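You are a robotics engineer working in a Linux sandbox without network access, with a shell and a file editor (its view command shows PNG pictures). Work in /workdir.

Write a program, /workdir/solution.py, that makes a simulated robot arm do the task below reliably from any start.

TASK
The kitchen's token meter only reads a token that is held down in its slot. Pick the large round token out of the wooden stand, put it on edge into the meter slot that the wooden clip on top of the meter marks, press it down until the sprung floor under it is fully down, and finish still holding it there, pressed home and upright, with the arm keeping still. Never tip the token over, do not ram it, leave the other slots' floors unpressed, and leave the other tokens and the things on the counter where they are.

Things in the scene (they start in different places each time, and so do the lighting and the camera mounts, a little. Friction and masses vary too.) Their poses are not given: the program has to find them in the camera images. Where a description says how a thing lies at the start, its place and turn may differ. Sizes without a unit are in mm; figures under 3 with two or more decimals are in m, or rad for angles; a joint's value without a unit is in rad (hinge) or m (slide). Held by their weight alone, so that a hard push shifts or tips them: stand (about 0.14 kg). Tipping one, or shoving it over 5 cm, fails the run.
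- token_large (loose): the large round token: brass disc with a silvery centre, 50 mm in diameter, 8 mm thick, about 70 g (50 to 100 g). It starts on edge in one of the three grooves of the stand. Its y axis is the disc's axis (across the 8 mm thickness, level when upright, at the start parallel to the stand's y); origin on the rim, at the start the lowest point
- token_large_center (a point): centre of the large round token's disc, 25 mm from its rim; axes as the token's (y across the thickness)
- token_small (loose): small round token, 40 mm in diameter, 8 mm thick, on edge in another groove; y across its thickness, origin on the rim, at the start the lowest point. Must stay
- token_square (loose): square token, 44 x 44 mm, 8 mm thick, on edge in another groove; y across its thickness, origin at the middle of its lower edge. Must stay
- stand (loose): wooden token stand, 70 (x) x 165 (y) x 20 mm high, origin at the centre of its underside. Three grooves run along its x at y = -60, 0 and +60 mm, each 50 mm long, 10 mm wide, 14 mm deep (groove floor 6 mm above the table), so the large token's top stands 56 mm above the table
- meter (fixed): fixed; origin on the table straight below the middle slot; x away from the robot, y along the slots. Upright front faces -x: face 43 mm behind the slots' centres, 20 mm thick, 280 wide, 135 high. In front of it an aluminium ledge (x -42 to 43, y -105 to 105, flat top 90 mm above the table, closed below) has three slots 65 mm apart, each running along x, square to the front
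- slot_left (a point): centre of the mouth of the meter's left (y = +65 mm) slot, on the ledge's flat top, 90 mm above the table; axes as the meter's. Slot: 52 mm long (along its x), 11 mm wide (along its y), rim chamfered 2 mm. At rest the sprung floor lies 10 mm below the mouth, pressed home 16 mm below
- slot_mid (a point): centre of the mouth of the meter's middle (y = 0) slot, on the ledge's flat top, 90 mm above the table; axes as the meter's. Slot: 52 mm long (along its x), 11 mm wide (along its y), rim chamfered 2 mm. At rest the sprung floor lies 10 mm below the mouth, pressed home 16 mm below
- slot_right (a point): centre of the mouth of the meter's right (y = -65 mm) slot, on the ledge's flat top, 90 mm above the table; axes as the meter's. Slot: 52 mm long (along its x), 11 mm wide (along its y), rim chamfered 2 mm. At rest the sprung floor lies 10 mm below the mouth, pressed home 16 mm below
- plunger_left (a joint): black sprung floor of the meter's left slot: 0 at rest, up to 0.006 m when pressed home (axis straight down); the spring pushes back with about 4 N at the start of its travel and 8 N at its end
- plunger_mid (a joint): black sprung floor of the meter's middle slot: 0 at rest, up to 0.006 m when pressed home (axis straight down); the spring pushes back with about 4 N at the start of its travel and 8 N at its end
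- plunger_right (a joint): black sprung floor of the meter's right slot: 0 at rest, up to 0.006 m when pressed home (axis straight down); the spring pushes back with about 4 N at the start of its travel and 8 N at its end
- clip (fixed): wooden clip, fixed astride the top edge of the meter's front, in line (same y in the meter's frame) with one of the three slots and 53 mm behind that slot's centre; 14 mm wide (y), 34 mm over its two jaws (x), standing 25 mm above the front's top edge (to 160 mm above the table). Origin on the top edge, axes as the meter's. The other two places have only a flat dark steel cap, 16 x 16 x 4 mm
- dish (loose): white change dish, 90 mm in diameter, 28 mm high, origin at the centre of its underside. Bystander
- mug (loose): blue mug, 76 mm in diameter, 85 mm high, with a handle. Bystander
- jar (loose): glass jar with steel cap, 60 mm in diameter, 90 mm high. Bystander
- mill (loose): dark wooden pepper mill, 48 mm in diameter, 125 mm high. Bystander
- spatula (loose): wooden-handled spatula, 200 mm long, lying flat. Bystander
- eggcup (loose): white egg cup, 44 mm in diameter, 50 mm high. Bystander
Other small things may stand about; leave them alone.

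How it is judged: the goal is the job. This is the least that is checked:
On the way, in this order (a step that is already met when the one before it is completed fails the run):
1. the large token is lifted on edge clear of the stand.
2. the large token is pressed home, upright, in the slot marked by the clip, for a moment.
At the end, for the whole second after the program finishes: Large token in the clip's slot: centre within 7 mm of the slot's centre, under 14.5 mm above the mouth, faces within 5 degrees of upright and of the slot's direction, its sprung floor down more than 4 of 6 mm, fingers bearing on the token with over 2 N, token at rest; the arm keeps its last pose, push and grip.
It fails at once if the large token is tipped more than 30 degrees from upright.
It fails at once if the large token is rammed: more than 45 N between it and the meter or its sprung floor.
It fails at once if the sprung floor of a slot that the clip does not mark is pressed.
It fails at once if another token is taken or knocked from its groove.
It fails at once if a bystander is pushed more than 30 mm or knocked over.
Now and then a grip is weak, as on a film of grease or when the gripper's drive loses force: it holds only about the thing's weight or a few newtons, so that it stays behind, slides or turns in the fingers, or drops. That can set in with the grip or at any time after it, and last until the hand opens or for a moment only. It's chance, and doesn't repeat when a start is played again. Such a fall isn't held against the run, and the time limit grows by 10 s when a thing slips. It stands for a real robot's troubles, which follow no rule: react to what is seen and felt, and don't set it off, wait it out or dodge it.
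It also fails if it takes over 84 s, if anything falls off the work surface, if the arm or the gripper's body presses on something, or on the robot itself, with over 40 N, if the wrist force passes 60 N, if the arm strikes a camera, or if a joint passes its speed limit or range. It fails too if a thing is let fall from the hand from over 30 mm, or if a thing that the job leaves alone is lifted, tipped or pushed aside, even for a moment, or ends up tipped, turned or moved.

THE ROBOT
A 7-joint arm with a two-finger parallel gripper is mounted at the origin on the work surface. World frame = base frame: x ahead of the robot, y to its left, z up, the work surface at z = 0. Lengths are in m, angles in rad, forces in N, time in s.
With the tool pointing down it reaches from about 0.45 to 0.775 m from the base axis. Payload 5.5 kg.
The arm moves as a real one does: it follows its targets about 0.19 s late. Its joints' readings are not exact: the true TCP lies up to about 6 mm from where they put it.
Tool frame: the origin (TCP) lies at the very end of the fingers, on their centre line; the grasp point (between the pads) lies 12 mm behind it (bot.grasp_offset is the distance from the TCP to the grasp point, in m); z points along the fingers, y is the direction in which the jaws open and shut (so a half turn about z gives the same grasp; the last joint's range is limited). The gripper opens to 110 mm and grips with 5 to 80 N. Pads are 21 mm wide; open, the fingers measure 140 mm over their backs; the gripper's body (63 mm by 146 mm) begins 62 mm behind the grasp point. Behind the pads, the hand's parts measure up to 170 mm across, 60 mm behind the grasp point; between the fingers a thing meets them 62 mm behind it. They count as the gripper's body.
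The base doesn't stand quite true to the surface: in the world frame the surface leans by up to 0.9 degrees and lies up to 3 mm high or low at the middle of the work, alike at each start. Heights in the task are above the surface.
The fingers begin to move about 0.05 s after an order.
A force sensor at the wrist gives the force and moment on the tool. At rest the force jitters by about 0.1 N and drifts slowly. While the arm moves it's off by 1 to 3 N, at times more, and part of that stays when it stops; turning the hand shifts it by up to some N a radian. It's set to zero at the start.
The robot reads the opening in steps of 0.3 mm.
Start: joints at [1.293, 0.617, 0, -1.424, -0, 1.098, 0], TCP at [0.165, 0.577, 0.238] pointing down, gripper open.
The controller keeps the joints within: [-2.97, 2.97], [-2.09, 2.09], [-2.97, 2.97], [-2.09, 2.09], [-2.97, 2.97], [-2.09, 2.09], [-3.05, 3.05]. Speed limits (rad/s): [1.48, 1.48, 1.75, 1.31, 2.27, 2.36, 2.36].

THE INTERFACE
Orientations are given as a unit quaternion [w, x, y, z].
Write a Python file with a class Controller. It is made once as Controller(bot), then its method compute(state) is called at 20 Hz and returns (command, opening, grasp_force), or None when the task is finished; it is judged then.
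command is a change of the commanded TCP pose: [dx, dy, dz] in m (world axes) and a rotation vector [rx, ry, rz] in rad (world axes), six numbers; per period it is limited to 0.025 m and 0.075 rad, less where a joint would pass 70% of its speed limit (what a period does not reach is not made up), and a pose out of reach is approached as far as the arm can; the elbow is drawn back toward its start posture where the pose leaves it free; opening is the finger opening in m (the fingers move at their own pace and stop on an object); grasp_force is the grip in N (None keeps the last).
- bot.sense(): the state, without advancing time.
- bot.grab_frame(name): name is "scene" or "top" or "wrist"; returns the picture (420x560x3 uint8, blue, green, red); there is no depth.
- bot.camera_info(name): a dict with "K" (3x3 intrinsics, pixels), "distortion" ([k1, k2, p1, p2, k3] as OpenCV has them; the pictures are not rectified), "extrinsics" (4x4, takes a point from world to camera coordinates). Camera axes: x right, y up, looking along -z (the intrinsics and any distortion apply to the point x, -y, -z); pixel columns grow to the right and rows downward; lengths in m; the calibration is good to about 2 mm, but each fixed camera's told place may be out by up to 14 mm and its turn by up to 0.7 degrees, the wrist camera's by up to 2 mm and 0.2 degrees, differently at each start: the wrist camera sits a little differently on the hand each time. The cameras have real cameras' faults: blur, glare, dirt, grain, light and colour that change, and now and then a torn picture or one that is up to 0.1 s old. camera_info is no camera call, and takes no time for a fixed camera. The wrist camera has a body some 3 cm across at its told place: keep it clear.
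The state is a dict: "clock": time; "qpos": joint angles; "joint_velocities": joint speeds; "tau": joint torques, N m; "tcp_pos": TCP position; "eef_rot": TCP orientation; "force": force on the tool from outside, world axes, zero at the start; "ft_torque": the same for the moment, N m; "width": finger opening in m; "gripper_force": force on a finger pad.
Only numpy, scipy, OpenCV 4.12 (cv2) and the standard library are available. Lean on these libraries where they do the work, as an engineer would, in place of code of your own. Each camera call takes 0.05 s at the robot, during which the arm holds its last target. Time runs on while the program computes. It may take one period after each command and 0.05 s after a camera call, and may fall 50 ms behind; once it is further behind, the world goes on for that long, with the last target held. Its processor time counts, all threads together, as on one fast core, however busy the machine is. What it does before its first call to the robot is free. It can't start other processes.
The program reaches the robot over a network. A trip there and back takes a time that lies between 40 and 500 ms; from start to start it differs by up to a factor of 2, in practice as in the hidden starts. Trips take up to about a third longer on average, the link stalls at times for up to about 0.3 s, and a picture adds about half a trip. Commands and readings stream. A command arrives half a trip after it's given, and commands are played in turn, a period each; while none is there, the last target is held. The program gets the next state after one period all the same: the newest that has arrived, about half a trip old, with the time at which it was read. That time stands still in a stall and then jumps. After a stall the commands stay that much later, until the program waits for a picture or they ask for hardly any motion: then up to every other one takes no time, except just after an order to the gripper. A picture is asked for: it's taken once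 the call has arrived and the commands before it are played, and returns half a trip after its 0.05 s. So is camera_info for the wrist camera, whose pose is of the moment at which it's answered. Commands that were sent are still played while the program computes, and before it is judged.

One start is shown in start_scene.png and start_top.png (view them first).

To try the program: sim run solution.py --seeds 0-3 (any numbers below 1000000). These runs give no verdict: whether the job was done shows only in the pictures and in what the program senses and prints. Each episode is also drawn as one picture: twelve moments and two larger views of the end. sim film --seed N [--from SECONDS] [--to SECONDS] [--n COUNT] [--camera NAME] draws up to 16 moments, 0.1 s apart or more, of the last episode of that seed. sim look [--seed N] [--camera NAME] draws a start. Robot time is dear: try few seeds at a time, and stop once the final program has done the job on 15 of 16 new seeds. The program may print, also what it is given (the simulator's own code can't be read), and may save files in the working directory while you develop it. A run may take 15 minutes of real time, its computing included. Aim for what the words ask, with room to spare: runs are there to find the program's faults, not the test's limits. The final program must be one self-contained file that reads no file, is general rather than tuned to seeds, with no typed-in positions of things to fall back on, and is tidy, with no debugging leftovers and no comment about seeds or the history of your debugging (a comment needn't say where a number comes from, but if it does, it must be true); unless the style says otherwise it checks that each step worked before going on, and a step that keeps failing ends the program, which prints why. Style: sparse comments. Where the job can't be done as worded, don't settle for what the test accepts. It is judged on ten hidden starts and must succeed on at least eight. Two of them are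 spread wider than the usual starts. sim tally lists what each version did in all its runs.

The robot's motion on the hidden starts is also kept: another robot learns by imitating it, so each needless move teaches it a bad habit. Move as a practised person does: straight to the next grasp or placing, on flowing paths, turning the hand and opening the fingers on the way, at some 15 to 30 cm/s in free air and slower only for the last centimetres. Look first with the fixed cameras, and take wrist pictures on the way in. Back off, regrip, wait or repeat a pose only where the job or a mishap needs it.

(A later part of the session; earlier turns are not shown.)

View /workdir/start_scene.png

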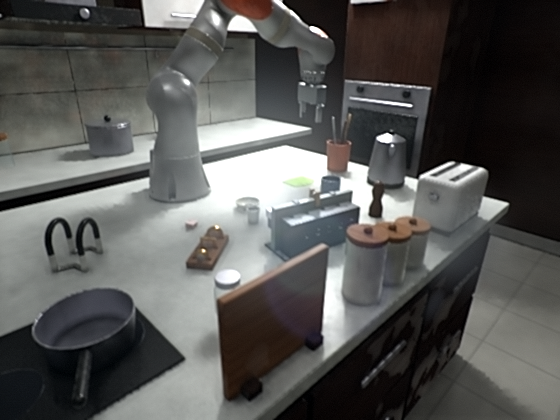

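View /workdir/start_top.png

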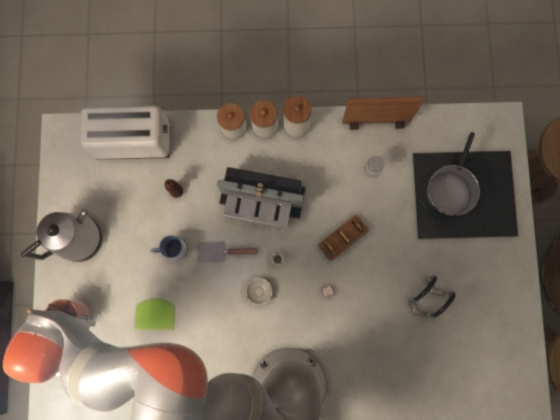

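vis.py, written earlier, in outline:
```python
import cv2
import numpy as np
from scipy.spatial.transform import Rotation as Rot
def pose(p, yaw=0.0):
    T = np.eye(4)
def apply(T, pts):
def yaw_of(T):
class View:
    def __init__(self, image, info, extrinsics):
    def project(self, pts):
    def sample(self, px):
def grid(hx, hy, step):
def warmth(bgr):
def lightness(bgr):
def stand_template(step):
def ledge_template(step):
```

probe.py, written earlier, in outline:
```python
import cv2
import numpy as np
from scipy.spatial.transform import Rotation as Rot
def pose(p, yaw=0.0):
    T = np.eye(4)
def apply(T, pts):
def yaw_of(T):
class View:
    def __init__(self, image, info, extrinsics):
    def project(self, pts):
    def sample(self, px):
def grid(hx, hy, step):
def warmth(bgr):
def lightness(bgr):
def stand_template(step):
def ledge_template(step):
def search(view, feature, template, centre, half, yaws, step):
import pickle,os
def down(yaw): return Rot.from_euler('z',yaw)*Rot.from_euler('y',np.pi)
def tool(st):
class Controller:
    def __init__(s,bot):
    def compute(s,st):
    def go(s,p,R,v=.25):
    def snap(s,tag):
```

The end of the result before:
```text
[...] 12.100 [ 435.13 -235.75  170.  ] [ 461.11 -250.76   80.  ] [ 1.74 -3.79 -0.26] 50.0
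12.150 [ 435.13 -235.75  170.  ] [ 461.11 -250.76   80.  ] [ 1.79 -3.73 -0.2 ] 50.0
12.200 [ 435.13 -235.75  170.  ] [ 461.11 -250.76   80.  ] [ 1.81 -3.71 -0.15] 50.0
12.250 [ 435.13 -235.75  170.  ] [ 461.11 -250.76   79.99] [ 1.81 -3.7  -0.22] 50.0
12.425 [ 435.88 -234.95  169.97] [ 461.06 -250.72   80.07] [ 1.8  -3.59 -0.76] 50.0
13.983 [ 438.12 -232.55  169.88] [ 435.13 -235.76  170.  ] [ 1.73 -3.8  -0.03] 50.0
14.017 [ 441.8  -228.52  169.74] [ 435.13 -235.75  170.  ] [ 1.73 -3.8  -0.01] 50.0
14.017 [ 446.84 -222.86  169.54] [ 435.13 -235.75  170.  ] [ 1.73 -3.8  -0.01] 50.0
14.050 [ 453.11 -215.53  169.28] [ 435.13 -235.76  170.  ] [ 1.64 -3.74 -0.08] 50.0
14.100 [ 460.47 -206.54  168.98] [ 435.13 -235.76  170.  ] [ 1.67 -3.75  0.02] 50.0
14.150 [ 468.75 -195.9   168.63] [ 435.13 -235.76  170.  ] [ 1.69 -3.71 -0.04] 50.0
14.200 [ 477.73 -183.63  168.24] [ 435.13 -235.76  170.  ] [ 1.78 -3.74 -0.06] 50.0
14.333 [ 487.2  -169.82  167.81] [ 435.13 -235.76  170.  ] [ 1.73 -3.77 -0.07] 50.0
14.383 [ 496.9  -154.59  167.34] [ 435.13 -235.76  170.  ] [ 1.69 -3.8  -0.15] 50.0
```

```bash
cd /workdir; cat > vis.py <<'E'
"""Take the large token from the stand and hold it pressed home in the slot that the clip marks."""
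from itertools import permutations

import cv2
import numpy as np
from scipy.ndimage import gaussian_filter1d
from scipy.optimize import least_squares
from scipy.spatial.transform import Rotation

cv2.setNumThreads(1)

DT = 0.05
UP = np.array([0.0, 0.0, 1.0])

# The stand's frame lies on its top face, the meter's at the mouth of the middle slot.
# The hand's frame lies at the TCP, with z up and x towards the wrist camera.
RADIUS, THICKNESS = 0.025, 0.008
STAND_HEIGHT, STAND_HALF = 0.020, (0.035, 0.0825)
GROOVES, GROOVE_DEPTH = (-0.060, 0.0, 0.060), 0.014
LEDGE_HEIGHT = 0.090
SLOTS = (-0.065, 0.0, 0.065)
FLOOR_REST, FLOOR_TRAVEL = 0.010, 0.006


class Failure(Exception):
    pass


def pose(position, yaw=0.0):
    c, s = np.cos(yaw), np.sin(yaw)
    T = np.eye(4)
    T[:2, :2] = [[c, -s], [s, c]]
    T[:3, 3] = position
    return T


def apply(T, points):
    return np.asarray(points, float) @ T[:3, :3].T + T[:3, 3]


def yaw_of(T):
    return np.arctan2(T[1, 0], T[0, 0])


def unit(v):
    return v / (np.linalg.norm(v, axis=-1, keepdims=True) + 1e-12)


class View:
    """A picture with its calibration."""

    def __init__(self, image, info, extrinsics):
        self.image = np.asarray(image, np.float32)
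        self.K, self.distortion = np.array(info["K"]), info["distortion"]
        self.E = np.diag([1.0, -1.0, -1.0, 1.0]) @ extrinsics
        self.eye = np.linalg.inv(self.E)[:3, 3]

    def project(self, points):
        # cv2.projectPoints is too slow for dense grids, as it also builds Jacobians.
        c = apply(self.E, points)
        x, y = c[..., 0] / c[..., 2], c[..., 1] / c[..., 2]
        k1, k2, p1, p2, k3 = self.distortion
        r2 = np.minimum(x * x + y * y, 1.5)
        radial = 1 + r2 * (k1 + r2 * (k2 + r2 * k3))
        u = x * radial + 2 * p1 * x * y + p2 * (r2 + 2 * x * x)
        v = y * radial + p1 * (r2 + 2 * y * y) + 2 * p2 * x * y
        return np.stack([u, v], -1) * np.diag(self.K)[:2] + self.K[:2, 2]

    def sample(self, pixels):
        flat = pixels.reshape(-1, pixels.shape[-2], 2).astype(np.float32)
        bgr = cv2.remap(self.image, flat, None, cv2.INTER_LINEAR, borderMode=cv2.BORDER_REPLICATE)
        return bgr.reshape(*pixels.shape[:-1], 3)

    def colours(self, points):
        return self.sample(self.project(points))

    def outline(self, T, edges):
        """Pixels and outward image normals of edges, given as rows of (point, tangent, outward)."""
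        point, tangent, outward = np.moveaxis(edges, 1, 0)
        pixels = self.project(apply(T, point))
        along = unit(self.project(apply(T, point + 1e-4 * tangent)) - pixels)
        normal = along[:, ::-1] * [1, -1]
        out = self.project(apply(T, point + 1e-4 * outward)) - pixels
        return pixels, normal * np.sign((normal * out).sum(1, keepdims=True))


def warmth(bgr):
    return (bgr[..., 2] - bgr[..., 0]) / (bgr[..., 2] + bgr[..., 0] + 20)


def blueness(bgr):
    return np.sqrt(bgr[..., 0]) / 16 - warmth(bgr) / 2


def lightness(bgr):
    return np.log(bgr.mean(-1) + 15)


def grid(half_x, half_y, step):
    nx, ny = round(half_x / step), round(half_y / step)
    return np.mgrid[-nx:nx + 1, -ny:ny + 1] * step


def stand_template(step):
    x, y = grid(0.050, 0.098, step)
    return (abs(x) < STAND_HALF[0]) & (abs(y) < STAND_HALF[1])


def ledge_template(step):
    x, y = grid(0.037, 0.097, step)
    beside = np.min([abs(y - slot) for slot in SLOTS], 0) - 0.006
    return np.clip(np.maximum(beside, abs(x) - 0.026) / step + 0.5, 0, 1)


def search(view, feature, template, around, half, step, turns):
    """Match a template in the plane of the pose `around`; gives the best correlation and pose."""
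    x, y = grid(half, half, step)
    plan = feature(view.colours(apply(around, np.stack([x, y, 0 * x], -1))))
    plan -= np.median(plan)
    shape = cv2.GaussianBlur(template(step).astype(np.float32), (0, 0), 0.8)
    shape = (shape - shape.mean()) / (shape.std() * shape.size)
    (h, w), mid = shape.shape, len(plan) // 2
    best = (-np.inf, around)
    for turn in turns:
        turned = cv2.warpAffine(plan, cv2.getRotationMatrix2D((mid, mid), -float(turn), 1), plan.shape)
        variance = cv2.blur(turned ** 2, (w, h)) - cv2.blur(turned, (w, h)) ** 2
        spread = np.sqrt(variance[h // 2:-(h // 2), w // 2:-(w // 2)] + 0.03 ** 2)
        _, score, _, (j, i) = cv2.minMaxLoc(cv2.matchTemplate(turned, shape, cv2.TM_CCORR) / spread)
        if score > best[0]:
            shift = np.array([i + h // 2 - mid, j + w // 2 - mid, 0]) * step
            best = (score, around @ pose(0, np.radians(turn)) @ pose(shift))
    return best


def segment(a, b, outward, count):
    a, b = np.array(a, float), np.array(b, float)
    return np.array([[a + f * (b - a), unit(b - a), outward] for f in np.linspace(0.1, 0.9, count)])


def fit_edges(view, feature, T, edges, slack, reaches):
    """Refine a pose on edges across which the feature rises outward.

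    slack is the expected error in x, y, z, yaw and in the outline's swelling (pixels).
    Gives the share of edge points that agree, and the pose.
    """
    slack, q = np.array(slack), np.zeros(5)

    def moved(q):
        return T @ pose(q[:3] * slack[:3], q[3] * slack[3])

    def misses(q):
        return ((view.project(apply(moved(q), edges[:, 0])) - found) * normal).sum(1) + q[4] * slack[4]

    for reach in reaches:
        pixels, normal = view.outline(moved(q), edges)
        offsets = np.arange(-reach, reach + 0.1, 0.25)
        profiles = feature(view.sample(pixels[:, None] + offsets[:, None] * normal[:, None]))
        rise = gaussian_filter1d(profiles, 3, order=1, mode="nearest")
        found = pixels + offsets[rise.argmax(1), None] * normal
        weight = np.clip(rise.max(1) / 0.01, 0, 1)
        q = least_squares(lambda q: np.r_[weight * misses(q), q], q, loss="cauchy", f_scale=reach / 4,
                          max_nfev=10).x
    return np.mean((abs(misses(q)) < 1.5) & (weight > 0.4)), moved(q)


def stand_edges(eye):
    edges = []
    for axis, count in ((0, 30), (1, 14)):
        for side in (-1, 1):
            outward = side * np.eye(3)[axis]
            side_seen = eye @ outward > STAND_HALF[axis]
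            middle = outward * STAND_HALF[axis] - UP * STAND_HEIGHT * side_seen
            half = np.eye(3)[1 - axis] * STAND_HALF[1 - axis]
            edges.append(segment(middle - half, middle + half, outward, count))
    return np.vstack(edges)


def slot_edges():
    edges = []
    for y in SLOTS:
        for s in (-1, 1):
            edges.append(segment([-0.027, y + s * 0.0065, -0.001], [0.027, y + s * 0.0065, -0.001], [0, s, 0], 12))
            edges.append(segment([s * 0.027, y - 0.004, -0.001], [s * 0.027, y + 0.004, -0.001], [s, 0, 0], 4))
    return np.vstack(edges)


def pad_edges(width):
    """The black borders of the finger pads that face the wrist camera."""
    half, length, edges = 0.0105, 0.027, []
    for s in (-1, 1):
        inner, outer = s * width / 2, s * (width / 2 + 0.003)
        for y, outward in ((inner, [0, -s, 0]), (outer, [0, s, 0])):
            edges.append(segment([half, y, 0], [half, y, length], outward, 8))
            edges.append(segment([half, y, length], [-half, y, length], outward, 8))
        edges.append(segment([half, inner, 0], [half, inner + s * 0.012, 0], -UP, 8))
    return np.vstack(edges)


def find_stand(view, guess):
    _, T = search(view, warmth, stand_template, guess, 0.16, 0.0025, np.arange(-12, 13, 2))
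    edges = stand_edges(apply(np.linalg.inv(T), view.eye))
    return fit_edges(view, blueness, T, edges, [0.01, 0.01, 0.004, 0.1, 0.3], (7, 4, 2.5))


def find_meter(view, guess):
    _, T = search(view, lightness, ledge_template, guess, 0.14, 0.002, np.arange(-8, 9, 2))
    return fit_edges(view, lightness, T, slot_edges(), [0.01, 0.01, 0.005, 0.1, 2.0], (7, 4, 3))


def find_marked_slot(view, meter):
    """The y of the slot under the clip, and by how much its colour stands out."""
    x, y = grid(0.016, 0.005, 0.002)
    patch = np.stack([x + 0.053, y, 0 * x + 0.065], -1).reshape(-1, 3)
    scores = [warmth(view.colours(apply(meter, patch + [0, slot, 0])).mean(0)) for slot in SLOTS]
    return SLOTS[np.argmax(scores)], np.diff(np.sort(scores))[-1]


def disc_edges(radius, eye):
    """Visible edges of a disc on edge, about its centre."""
    angle = np.linspace(0, 2 * np.pi, 48, endpoint=False)
    radial = np.stack([np.cos(angle), 0 * angle, np.sin(angle)], 1)
    tangent = np.cross(radial, [0, 1, 0])
    rims, ends = [], []
    for s in (-1, 1):
        face = np.array([0, s * THICKNESS / 2, 0])
        seen = (radial @ eye > radius) | (s * eye[1] > THICKNESS / 2)
        rims.append(np.stack([radius * radial + face, tangent, radial], 1)[seen])
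        graze = np.arctan2(eye[2], eye[0]) + s * np.arccos(radius / np.hypot(eye[0], eye[2]))
        outward = np.array([np.cos(graze), 0, np.sin(graze)])
        ends.append(segment(radius * outward - 0.8 * face, radius * outward + 0.8 * face, outward, 10))
    return np.vstack(rims + ends)


def square_edges(half, eye):
    """Visible edges of a square plate on edge, about its centre."""
    t, edges = THICKNESS / 2, []
    near = np.copysign(t, eye[1])
    for s in (-1, 1):
        edges.append(segment([-half, s * t, half], [half, s * t, half], [0, s, 0], 20))
        edges.append(segment([s * half, -t, half], [s * half, t, half], [s, 0, 0], 10))
        edges.append(segment([s * half, near, -half], [s * half, near, half], [s, 0, 0], 8))
    return np.vstack(edges)


def edge_strength(view, pixels, normal):
    """Mean colour step across an outline, from 0 to 1."""
    step = np.log((view.sample(pixels + normal) + 12) / (view.sample(pixels - normal) + 12))
    size = np.hypot(step[..., 1], 3 * (step[..., 1] - step[..., 2]))
    return (size / (size + 0.4)).mean(-1)


def match_token(view, T, edges, half_x, half_y):
    """Slide a token's outline about the pose T; gives the best strength and pose."""
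    x, y = grid(half_x, half_y, 0.0005)
    shifts = np.stack([x, y, 0 * x], -1).reshape(-1, 3)
    _, normal = view.outline(T, edges)
    strength = edge_strength(view, view.project(apply(T, edges[:, 0] + shifts[:, None])), normal)
    return strength.max(), T @ pose(shifts[strength.argmax()])


def find_large_token(view, stand):
    """Try every order of the three tokens; gives the lead over any other groove, and the centre's pose."""
    kinds = ((disc_edges, RADIUS, 0.003), (disc_edges, 0.020, 0.006), (square_edges, 0.022, 0.003))
    matches = {}
    for groove in GROOVES:
        for kind, (edges_of, size, play) in enumerate(kinds):
            T = stand @ pose([0, groove, size - GROOVE_DEPTH])
            edges = edges_of(size, apply(np.linalg.inv(T), view.eye))
            edges = edges[edges[:, 0, 2] > GROOVE_DEPTH - size]
            matches[kind, groove] = match_token(view, T, edges, play, 0.0015)
    totals = sorted((sum(matches[key][0] for key in enumerate(order)), order[0]) for order in permutations(GROOVES))
    best, groove = totals[-1]
    rival = max(total for total, other in totals if other != groove)
    return best - rival, matches[0, groove][1]
E
cat > t4.py <<'E'
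from vis import *
import glob,pickle,time
from probe import tool
np.set_printoptions(precision=1,suppress=True,linewidth=170)
def draw(Z,v,T,e,c=(0,255,0)):
    for p in v.project(apply(T,e[:,0])): cv2.circle(Z,tuple(((p+.5)*2-.5).round().astype(int)),1,c,-1)
R=[]
for f in sorted(glob.glob('d/s*.pkl')):
    d=pickle.load(open(f,'rb')); print(f); r=[]
    im,I=d['top']; print(find_marked_slot(View(im,I,I['extrinsics']),d['M']), d['S'][:3,3]*1e3,d['M'][:3,3]*1e3)
    for tag,im,st,I,st2 in d['pics']:
        t=time.time()
        H=tool(st2)@np.diag([-1.,1,-1,1]); mount=I['extrinsics']@H
        a,C=fit_edges(View(im,I,mount),lightness,np.eye(4),pad_edges(.05),[.002,.002,.0005,.002,.5],(6,3,2))
        v=View(im,I,mount@C@np.linalg.inv(H)); Z=cv2.resize(im,None,fx=2,fy=2)
        print(tag,'pads %.2f'%a,C[:3,3]*1e3,end=' ')
        if tag=='s':
            a,S=find_stand(v,d['S']); l,T=find_large_token(v,S)
            print('%.2f'%a,S[:3,3]*1e3,'%.1f'%np.degrees(yaw_of(S)),'lead %.2f'%l,(np.linalg.inv(S)@T)[:3,3]*1e3,'%.3f'%(time.time()-t))
            draw(Z,v,S,stand_edges(apply(np.linalg.inv(S),v.eye))); draw(Z,v,T,disc_edges(.025,apply(np.linalg.inv(T),v.eye)),(255,255,0))
        else:
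            a,M=find_meter(v,d['M']); print('%.2f'%a,M[:3,3]*1e3,'%.1f'%np.degrees(yaw_of(M)),find_marked_slot(v,M),'%.3f'%(time.time()-t)); draw(Z,v,M,slot_edges())
        draw(Z,v,H,pad_edges(.05))
        r.append(Z[140:720,380:1120])
    R.append(np.hstack([r[0],r[2],r[4]]))
cv2.imwrite('m0.png',np.vstack(R))
E
python3 t4.py
```

View /workdir/m0.png

```text
d/s4611.pkl
(0.0, np.float32(0.03329597)) [ 461.1 -250.8   20. ] [620.1 116.5  90. ]
m pads 1.00 [-1.2  0.1 -1.4] 0.98 [615.9 106.9  94.1] -14.9 (0.0, np.float32(0.27035308)) 0.050
s pads 1.00 [-1.   0.1 -1.3] 1.00 [ 448.3 -260.1   22.3] -32.3 lead 0.25 [-0.5 60.5 11. ] 0.047
s pads 1.00 [-1.   0.1 -1.2] 1.00 [ 445.7 -264.5   13.5] -31.9 lead 0.18 [-0.5 60.5 11. ] 0.046
s pads 0.86 [-1.2  0.1 -1.3] 0.65 [ 461.8 -263.4   23.4] -31.9 lead 0.03 [ 2.   1.5 11. ] 0.049
s pads 1.00 [-1.2  0.1 -1.3] 1.00 [ 450.6 -253.2   33.5] -31.9 lead 0.09 [ 0.  59.5 11. ] 0.047
m pads 0.99 [-1.1  0.1 -1.4] 1.00 [616.2 116.5  92.8] -14.1 (0.0, np.float32(0.23165804)) 0.035
m pads 1.00 [-1.2  0.1 -1.2] 0.82 [619.  112.4  90.5] -14.9 (0.0, np.float32(0.29173973)) 0.039
d/s4948.pkl
(0.065, np.float32(0.22025385)) [ 494.8 -195.1   20. ] [517.7 154.1  90. ]
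m pads 0.99 [-0.9  2.1 -1.4] 1.00 [533.1 122.7  92.6] 12.3 (0.065, np.float32(0.39814642)) 0.031
s pads 0.94 [-1.   2.2 -1.6] 0.76 [ 497.  -204.7   20.4] 20.4 lead 0.07 [-3.  59.5 11. ] 0.047
s pads 0.94 [-0.9  2.2 -1.5] 0.93 [ 509.7 -230.    22.1] 20.1 lead 0.32 [  0.  -58.5  11. ] 0.043
s pads 0.84 [-1.2  2.2 -1.7] 0.85 [ 511.8 -226.7   24.3] 20.1 lead 0.21 [  0.  -58.5  11. ] 0.049
s pads 0.94 [-1.   2.2 -1.6] 1.00 [ 505.  -225.2   36.4] 20.2 lead 0.12 [  0.5 -58.5  11. ] 0.046
m pads 0.96 [-0.9  2.2 -1.5] 0.99 [531.8 129.9  92.5] 12.5 (0.065, np.float32(0.31971812)) 0.032
m pads 1.00 [-0.8  2.1 -1.5] 0.90 [534.6 131.2  91. ] 12.6 (0.065, np.float32(0.25947252)) 0.031
d/s5252.pkl
(0.0, np.float32(0.22503561)) [ 525.3 -256.2   20. ] [642.   64.9  90. ]
m pads 1.00 [-1.6  0.5 -2.2] 0.99 [626.8  50.1  94.8] -12.6 (0.0, np.float32(0.32089168)) 0.032
s pads 1.00 [-1.6  0.5 -2.3] 0.93 [ 506.3 -268.    25.9] -4.1 lead 0.32 [ -0.5 -59.   11. ] 0.049
s pads 0.95 [-1.7  0.5 -2.3] 0.92 [ 509.2 -267.2   22.6] -4.3 lead 0.33 [ -0.5 -59.   11. ] 0.043
s pads 0.84 [-1.9  0.5 -2.3] 0.89 [ 512.  -265.5   23.9] -4.4 lead 0.11 [  0. -59.  11.] 0.047
s pads 1.00 [-1.7  0.5 -2.4] 0.28 [ 490.6 -272.   -24.2] -3.0 lead 0.03 [ 0.5  0.  11. ] 0.047
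m pads 1.00 [-1.5  0.5 -2.3] 0.80 [627.3  56.9  94.9] -12.4 (0.0, np.float32(0.26957798)) 0.036
m pads 0.99 [-1.5  0.5 -2.3] 0.82 [627.7  53.1  94.5] -12.6 (0.0, np.float32(0.23374686)) 0.031
```

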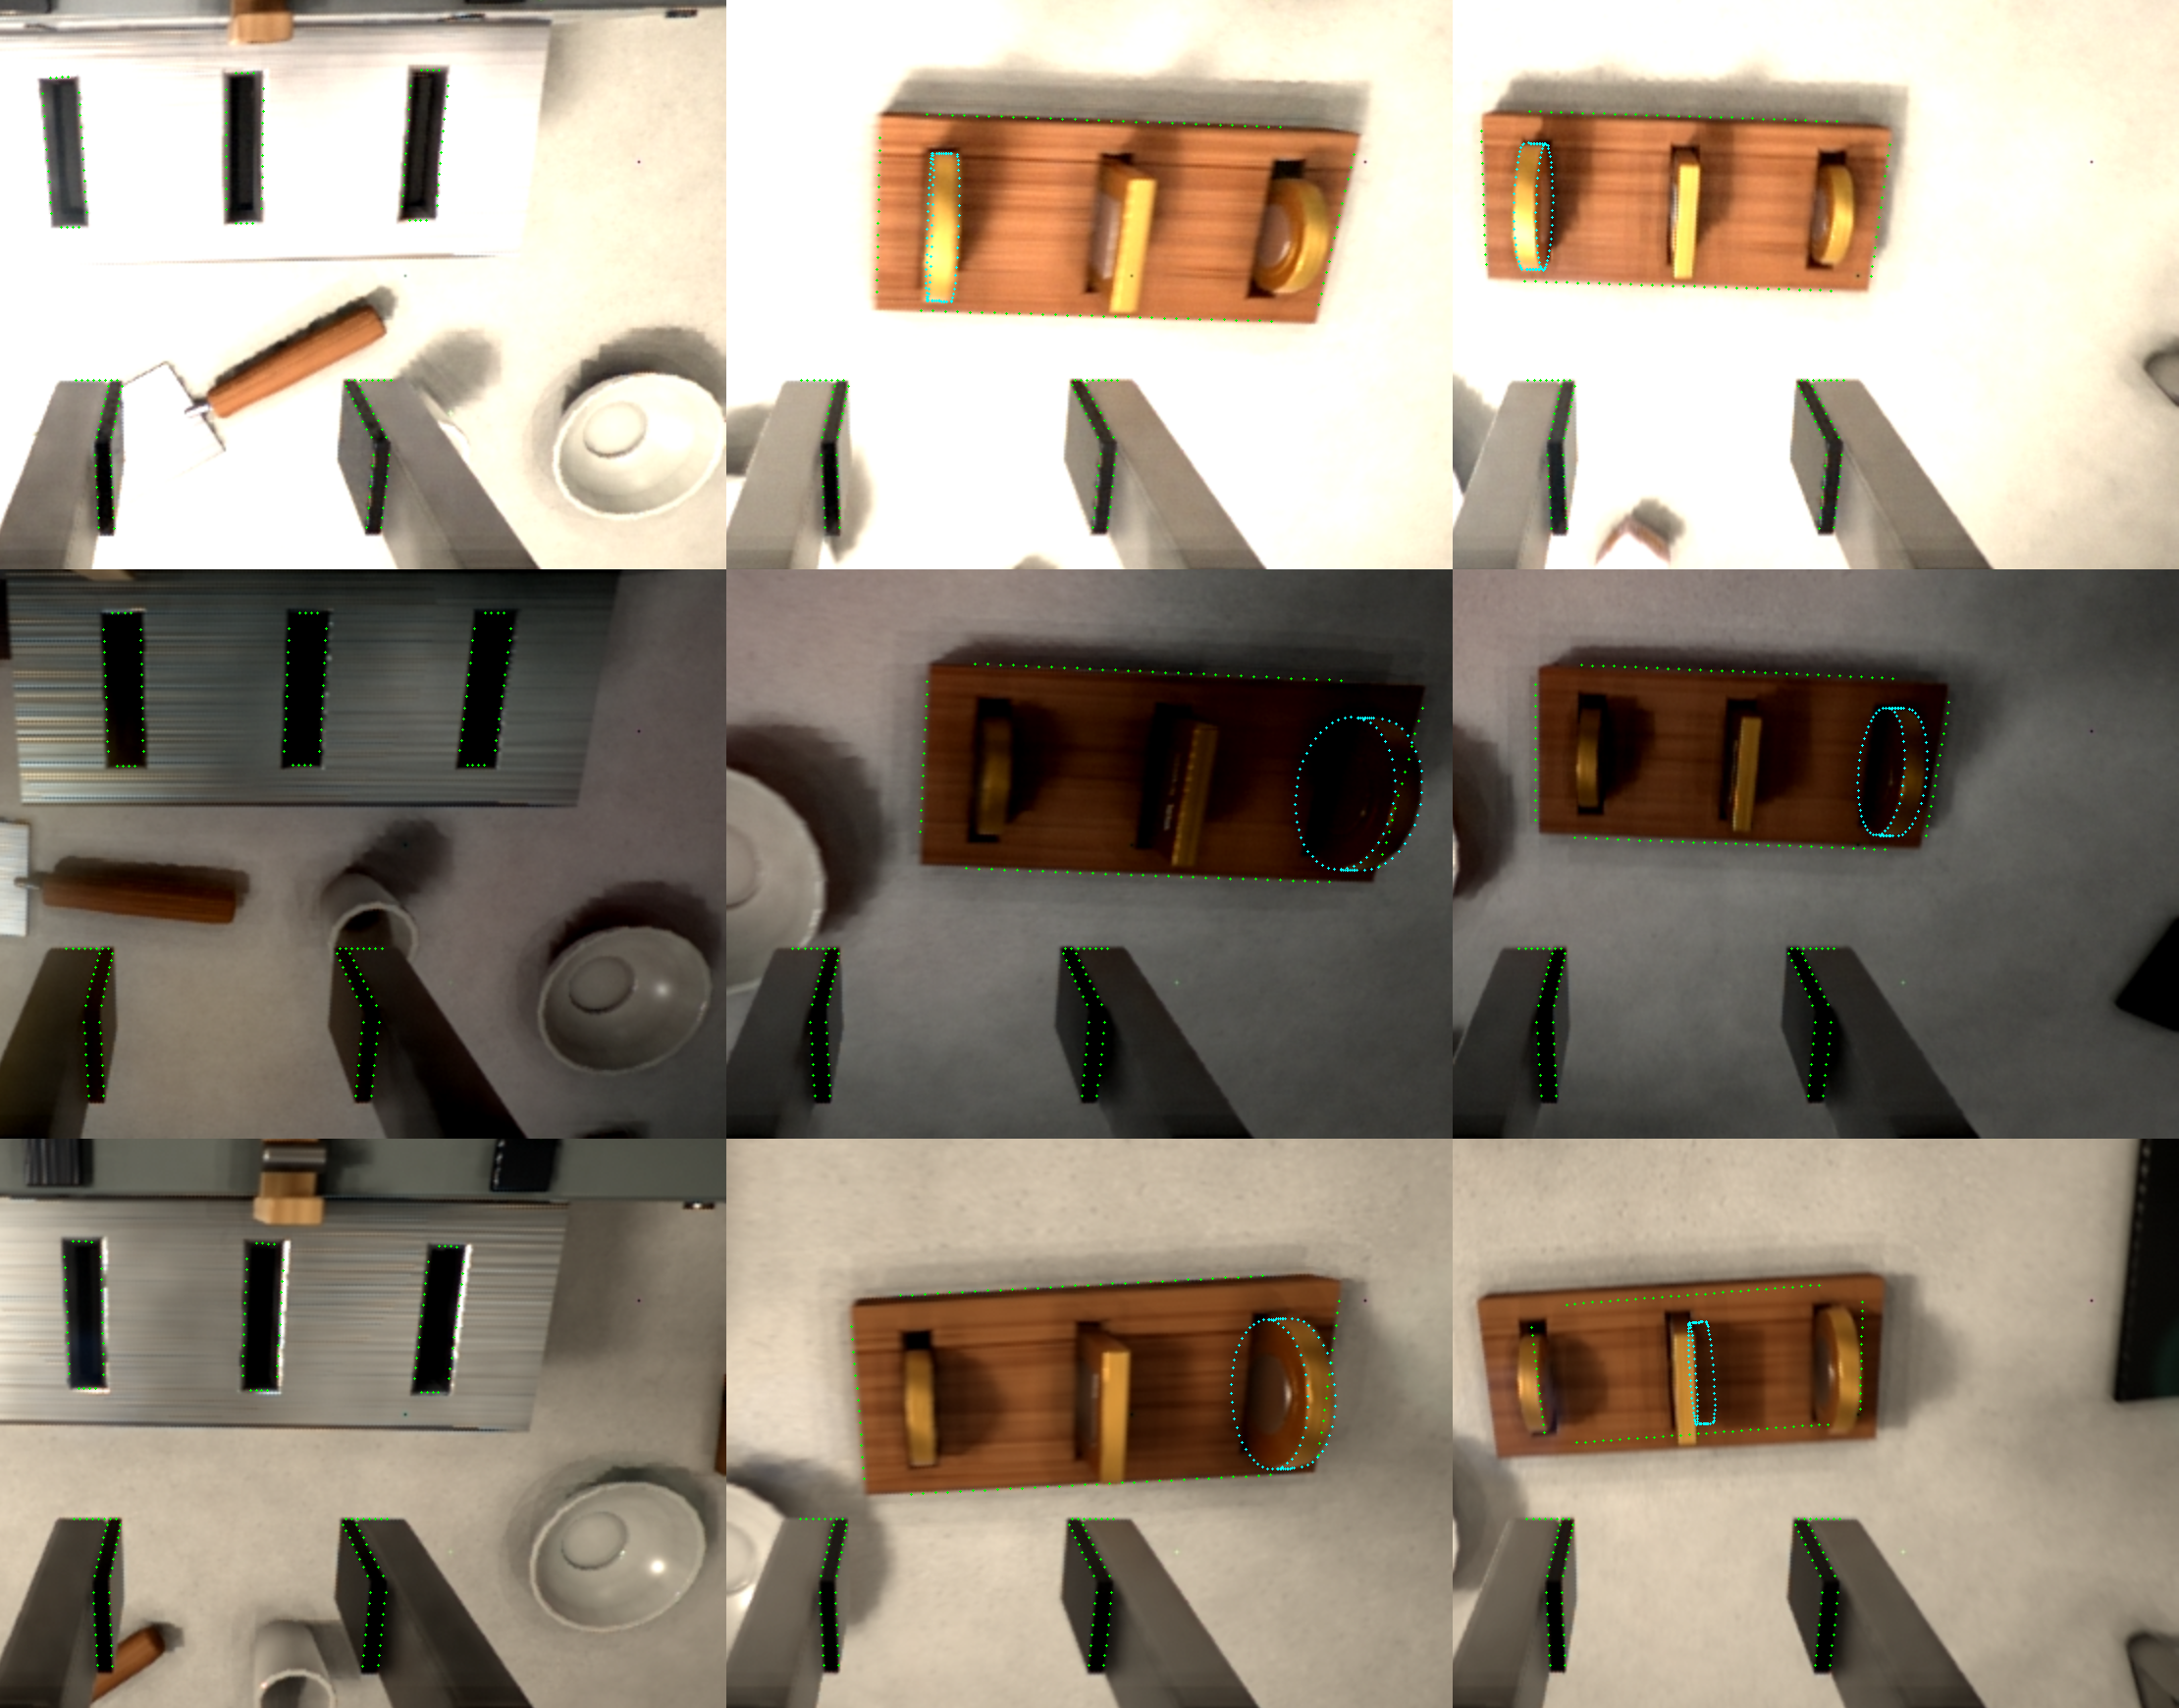

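```bash
cd /workdir; python3 - <<'E'
s=open('vis.py').read()
s=s.replace('''f_scale=reach / 4,
                          max_nfev=10).x''','''f_scale=reach / 4,
                          bounds=(-3, 3), max_nfev=10).x''')
s=s.replace("0.1, 0.3], (7, 4, 2.5))","0.1, 0.3], (10, 5, 2.5))")
open('vis.py','w').write(s)
E
cat > ctl.py <<'E'


def arc(start, end, count=12):
    """Waypoints (x, y, z, yaw) that swing about the base, so as to stay within reach."""
    points = np.linspace(start, end, count + 1)
    radius = np.hypot(points[:, 0], points[:, 1])
    points[:, :2] *= (np.linspace(radius[0], radius[-1], count + 1) / radius)[:, None]
    return points[1:]


def waypoint(T, offset):
    return np.r_[apply(T, offset), yaw_of(T)]


def hand_pose(state):
    T = pose(state["tcp_pos"])
    T[:3, :3] = Rotation.from_quat(np.roll(state["eef_rot"], -1)).as_matrix() * [-1, 1, -1]
    return T


class Controller:
    def __init__(self, bot):
        self.bot = bot
        self.state = bot.sense()
        self.opening, self.grip = self.state["width"], 20
        self.adopt_pose()
        self.steps = self.run()

    def compute(self, state):
        self.state = state
        return next(self.steps, None)

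    def adopt_pose(self):
        hand = hand_pose(self.state)
        self.target, self.rotation = waypoint(hand, [0, 0, 0]), Rotation.from_matrix(hand[:3, :3])

    def step(self, target):
        rotation = Rotation.from_euler("z", target[3])
        command = np.r_[target[:3] - self.target[:3], (rotation * self.rotation.inv()).as_rotvec()]
        self.target, self.rotation = np.array(target), rotation
        return command, self.opening, self.grip

    def hold(self, seconds):
        for _ in range(round(seconds / DT)):
            yield self.step(self.target)

    def move(self, legs, blend=0.5):
        points = np.array([self.target] + [point for point, _ in legs])
        change = np.diff(points, axis=0)
        durations = np.maximum(np.linalg.norm(change[:, :3], axis=1) / [speed for _, speed in legs], abs(change[:, 3]) / 1.0)
        times = np.r_[0, np.cumsum(durations)]
        window = np.hanning(round(blend / DT) + 2)[1:-1]
        clock = np.arange(2 - len(window), np.ceil(times[-1] / DT) + len(window)) * DT
        path = [np.convolve(np.interp(clock, times, axis), window / window.sum(), "valid") for axis in points.T]
        for target in np.transpose(path):
            yield self.step(target)

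    def look(self):
        yield from self.hold(0.45)
        image = self.bot.grab_frame("wrist")
        self.state = self.bot.sense()
        if self.state["width"] > .02:
            a, C = fit_edges(View(image, self.wrist, self.mount), lightness, np.eye(4), pad_edges(self.state["width"]), [.001, .001, 1e-5, 1e-5, .5], (7, 3, 2))
            print('pads', a, C[:3, 3] * 1e3)
            self.mount = self.mount @ C
        return View(image, self.wrist, self.mount @ np.linalg.inv(hand_pose(self.state)))

    def run(self):
        self.wrist = self.bot.camera_info("wrist")
        self.mount = self.wrist["extrinsics"] @ hand_pose(self.state)
        info = self.bot.camera_info("top")
        top = View(self.bot.grab_frame("top"), info, info["extrinsics"])
        a, S = search(top, warmth, stand_template, pose([.45, -.1, .02]), .42, .005, np.arange(-90, 90, 6))
        b, M = search(top, lightness, ledge_template, pose([.62, 0, .09]), .42, .004, np.arange(-44, 45, 4))
        slot, _ = find_marked_slot(top, M)
        self.opening = .036
        yield from self.move([(p, .3) for p in arc(self.target, waypoint(S, [-.02, .02, .15]))])
        v = yield from self.look()
        a, S2 = find_stand(v, S); l, T = find_large_token(v, S2)
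        print(a, S2[:3, 3] * 1e3, l, (np.linalg.inv(S2) @ T)[:3, 3] * 1e3)
        M[:2, 3] += (S2 - S)[:2, 3]
        yield from self.move([(waypoint(S2, [-.03, 0, .08]), .2)])
        v = yield from self.look()
        a, S2 = find_stand(v, S); l, T = find_large_token(v, S2)
        print(a, S2[:3, 3] * 1e3, l, (np.linalg.inv(S2) @ T)[:3, 3] * 1e3)
        yield from self.move([(waypoint(T, [0, 0, .05]), .2), (waypoint(T, [0, 0, -.001]), .1)])
        yield from self.hold(.15)
        self.opening = 0
        yield from self.hold(1)
        up = waypoint(T, [0, 0, .13])
        yield from self.move([(waypoint(T, [0, 0, .02]), .1), (up, .25)] + [(p, .25) for p in arc(up, waypoint(M, [-.035, slot, .07]))])
        v = yield from self.look()
        a, M = find_meter(v, M); slot, l = find_marked_slot(v, M)
        print(a, M[:3, 3] * 1e3, slot, l)
        yield from self.move([(waypoint(M, [0, slot, .035]), .15)])
        v = yield from self.look()
        a, M2 = find_meter(v, M)
        print(a, M2[:3, 3] * 1e3)
        f0 = self.state["force"][2]
        while self.state["force"][2] - f0 < 10 and self.target[2] > M[2, 3]:
            yield self.step(self.target - [0, 0, DT * (.002 if self.state["force"][2] - f0 > 3 else .006), 0])
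        yield from self.hold(1.5)
        v = yield from self.look()
E
cat > dbg.py <<'E'

import pickle as _pk
np.set_printoptions(precision=2,suppress=True,linewidth=170)
class _Bot:
    def __init__(s,b): s.b=b; s.pics=[]; s.info={}
    def sense(s): return s.b.sense()
    def camera_info(s,n): s.info[n]=s.b.camera_info(n); return s.info[n]
    def grab_frame(s,n):
        im=s.b.grab_frame(n); s.pics.append((n,im,s.b.sense())); return im
_Base=Controller
class Controller(_Base):
    def __init__(s,bot):
        s.log=[]; super().__init__(_Bot(bot)); s.file=None; s.np=0
    def compute(s,st):
        c=super().compute(st)
        if s.file is None:
            name='d/r%06d.pkl'%(abs(s.bot.info['top']['extrinsics'][:3].sum())*1e9%1e6); print('log',name)
            s.file=open(name,'wb',buffering=0); s.file.write(_pk.dumps(('info',s.bot.info)))
        for p in s.bot.pics[s.np:]: s.file.write(_pk.dumps(('pic',p)))
        s.np=len(s.bot.pics)
        s.file.write(_pk.dumps(('log',(st,s.target.copy(),s.opening))))
        return c
E
cat > ld.py <<'E'
import pickle,numpy as np,sys
np.set_printoptions(precision=2,suppress=True,linewidth=170)
def load(f):
    d={'info':[],'pic':[],'log':[]}; h=open(f,'rb')
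    while True:
        try: k,v=pickle.load(h)
        except EOFError: return d
        d[k].append(v)
if __name__=='__main__':
    for st,t,o in load(sys.argv[1])['log'][::int(sys.argv[4])]:
        if float(sys.argv[2])<=st['clock']<=float(sys.argv[3]): print('%.2f'%st['clock'],'cmdz %.2f'%(t[2]*1e3),st['tcp_pos']*1e3,st['force'],'o%.0f w%.1f g%.1f'%(o*1e3,st['width']*1e3,st['gripper_force']))
E
cat vis.py ctl.py dbg.py > test.py; sim run test.py --seeds 1-2
```

```text
seed 1: ran (26.94 s, 0.05 s of it while the program computed)
  peaks (forces smoothed over 0.04 s; joint_speed as a share of its limit): {'wrist_N': 33.56, 'joint_speed': 0.38}
  printed:
    log d/r081134.pkl
    pads 0.9875 [-0.31  2.22 -0.  ]
    1.0 [ 506.65 -225.67   24.9 ] 0.13889408 [  2.5 -58.5  11. ]
    pads 1.0 [-0.01 -0.02 -0.  ]
    0.9886363636363636 [ 507.08 -225.49   24.17] 0.15922189 [  0.5 -59.   11. ]
    1.0 [532.72 126.61  91.98] 0.065 0.40567088
    0.7083333333333334 [528.01 125.64  92.81]
seed 2: ran (26.41 s, 0.1 s of it while the program computed)
  peaks (forces smoothed over 0.04 s; joint_speed as a share of its limit): {'wrist_N': 33.14, 'joint_speed': 0.33}
  printed:
    log d/r536380.pkl
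    pads 0.8125 [-0.74  0.69 -0.  ]
    1.0 [ 508.66 -262.61   24.22] 0.19856286 [  0.  -59.5  11. ]
    pads 0.8 [ 0.03 -0.05 -0.  ]
    1.0 [ 508.91 -262.49   23.47] 0.25702715 [ -0.5 -59.5  11. ]
    0.8125 [625.33  52.16  91.37] 0.0 0.3192288
    0.6979166666666666 [626.32  52.22  92.69]
seed 1 drawn, picture: /workdir/pics/film_7_1.png
seed 2 drawn, picture: /workdir/pics/film_7_2.png
2 run
```

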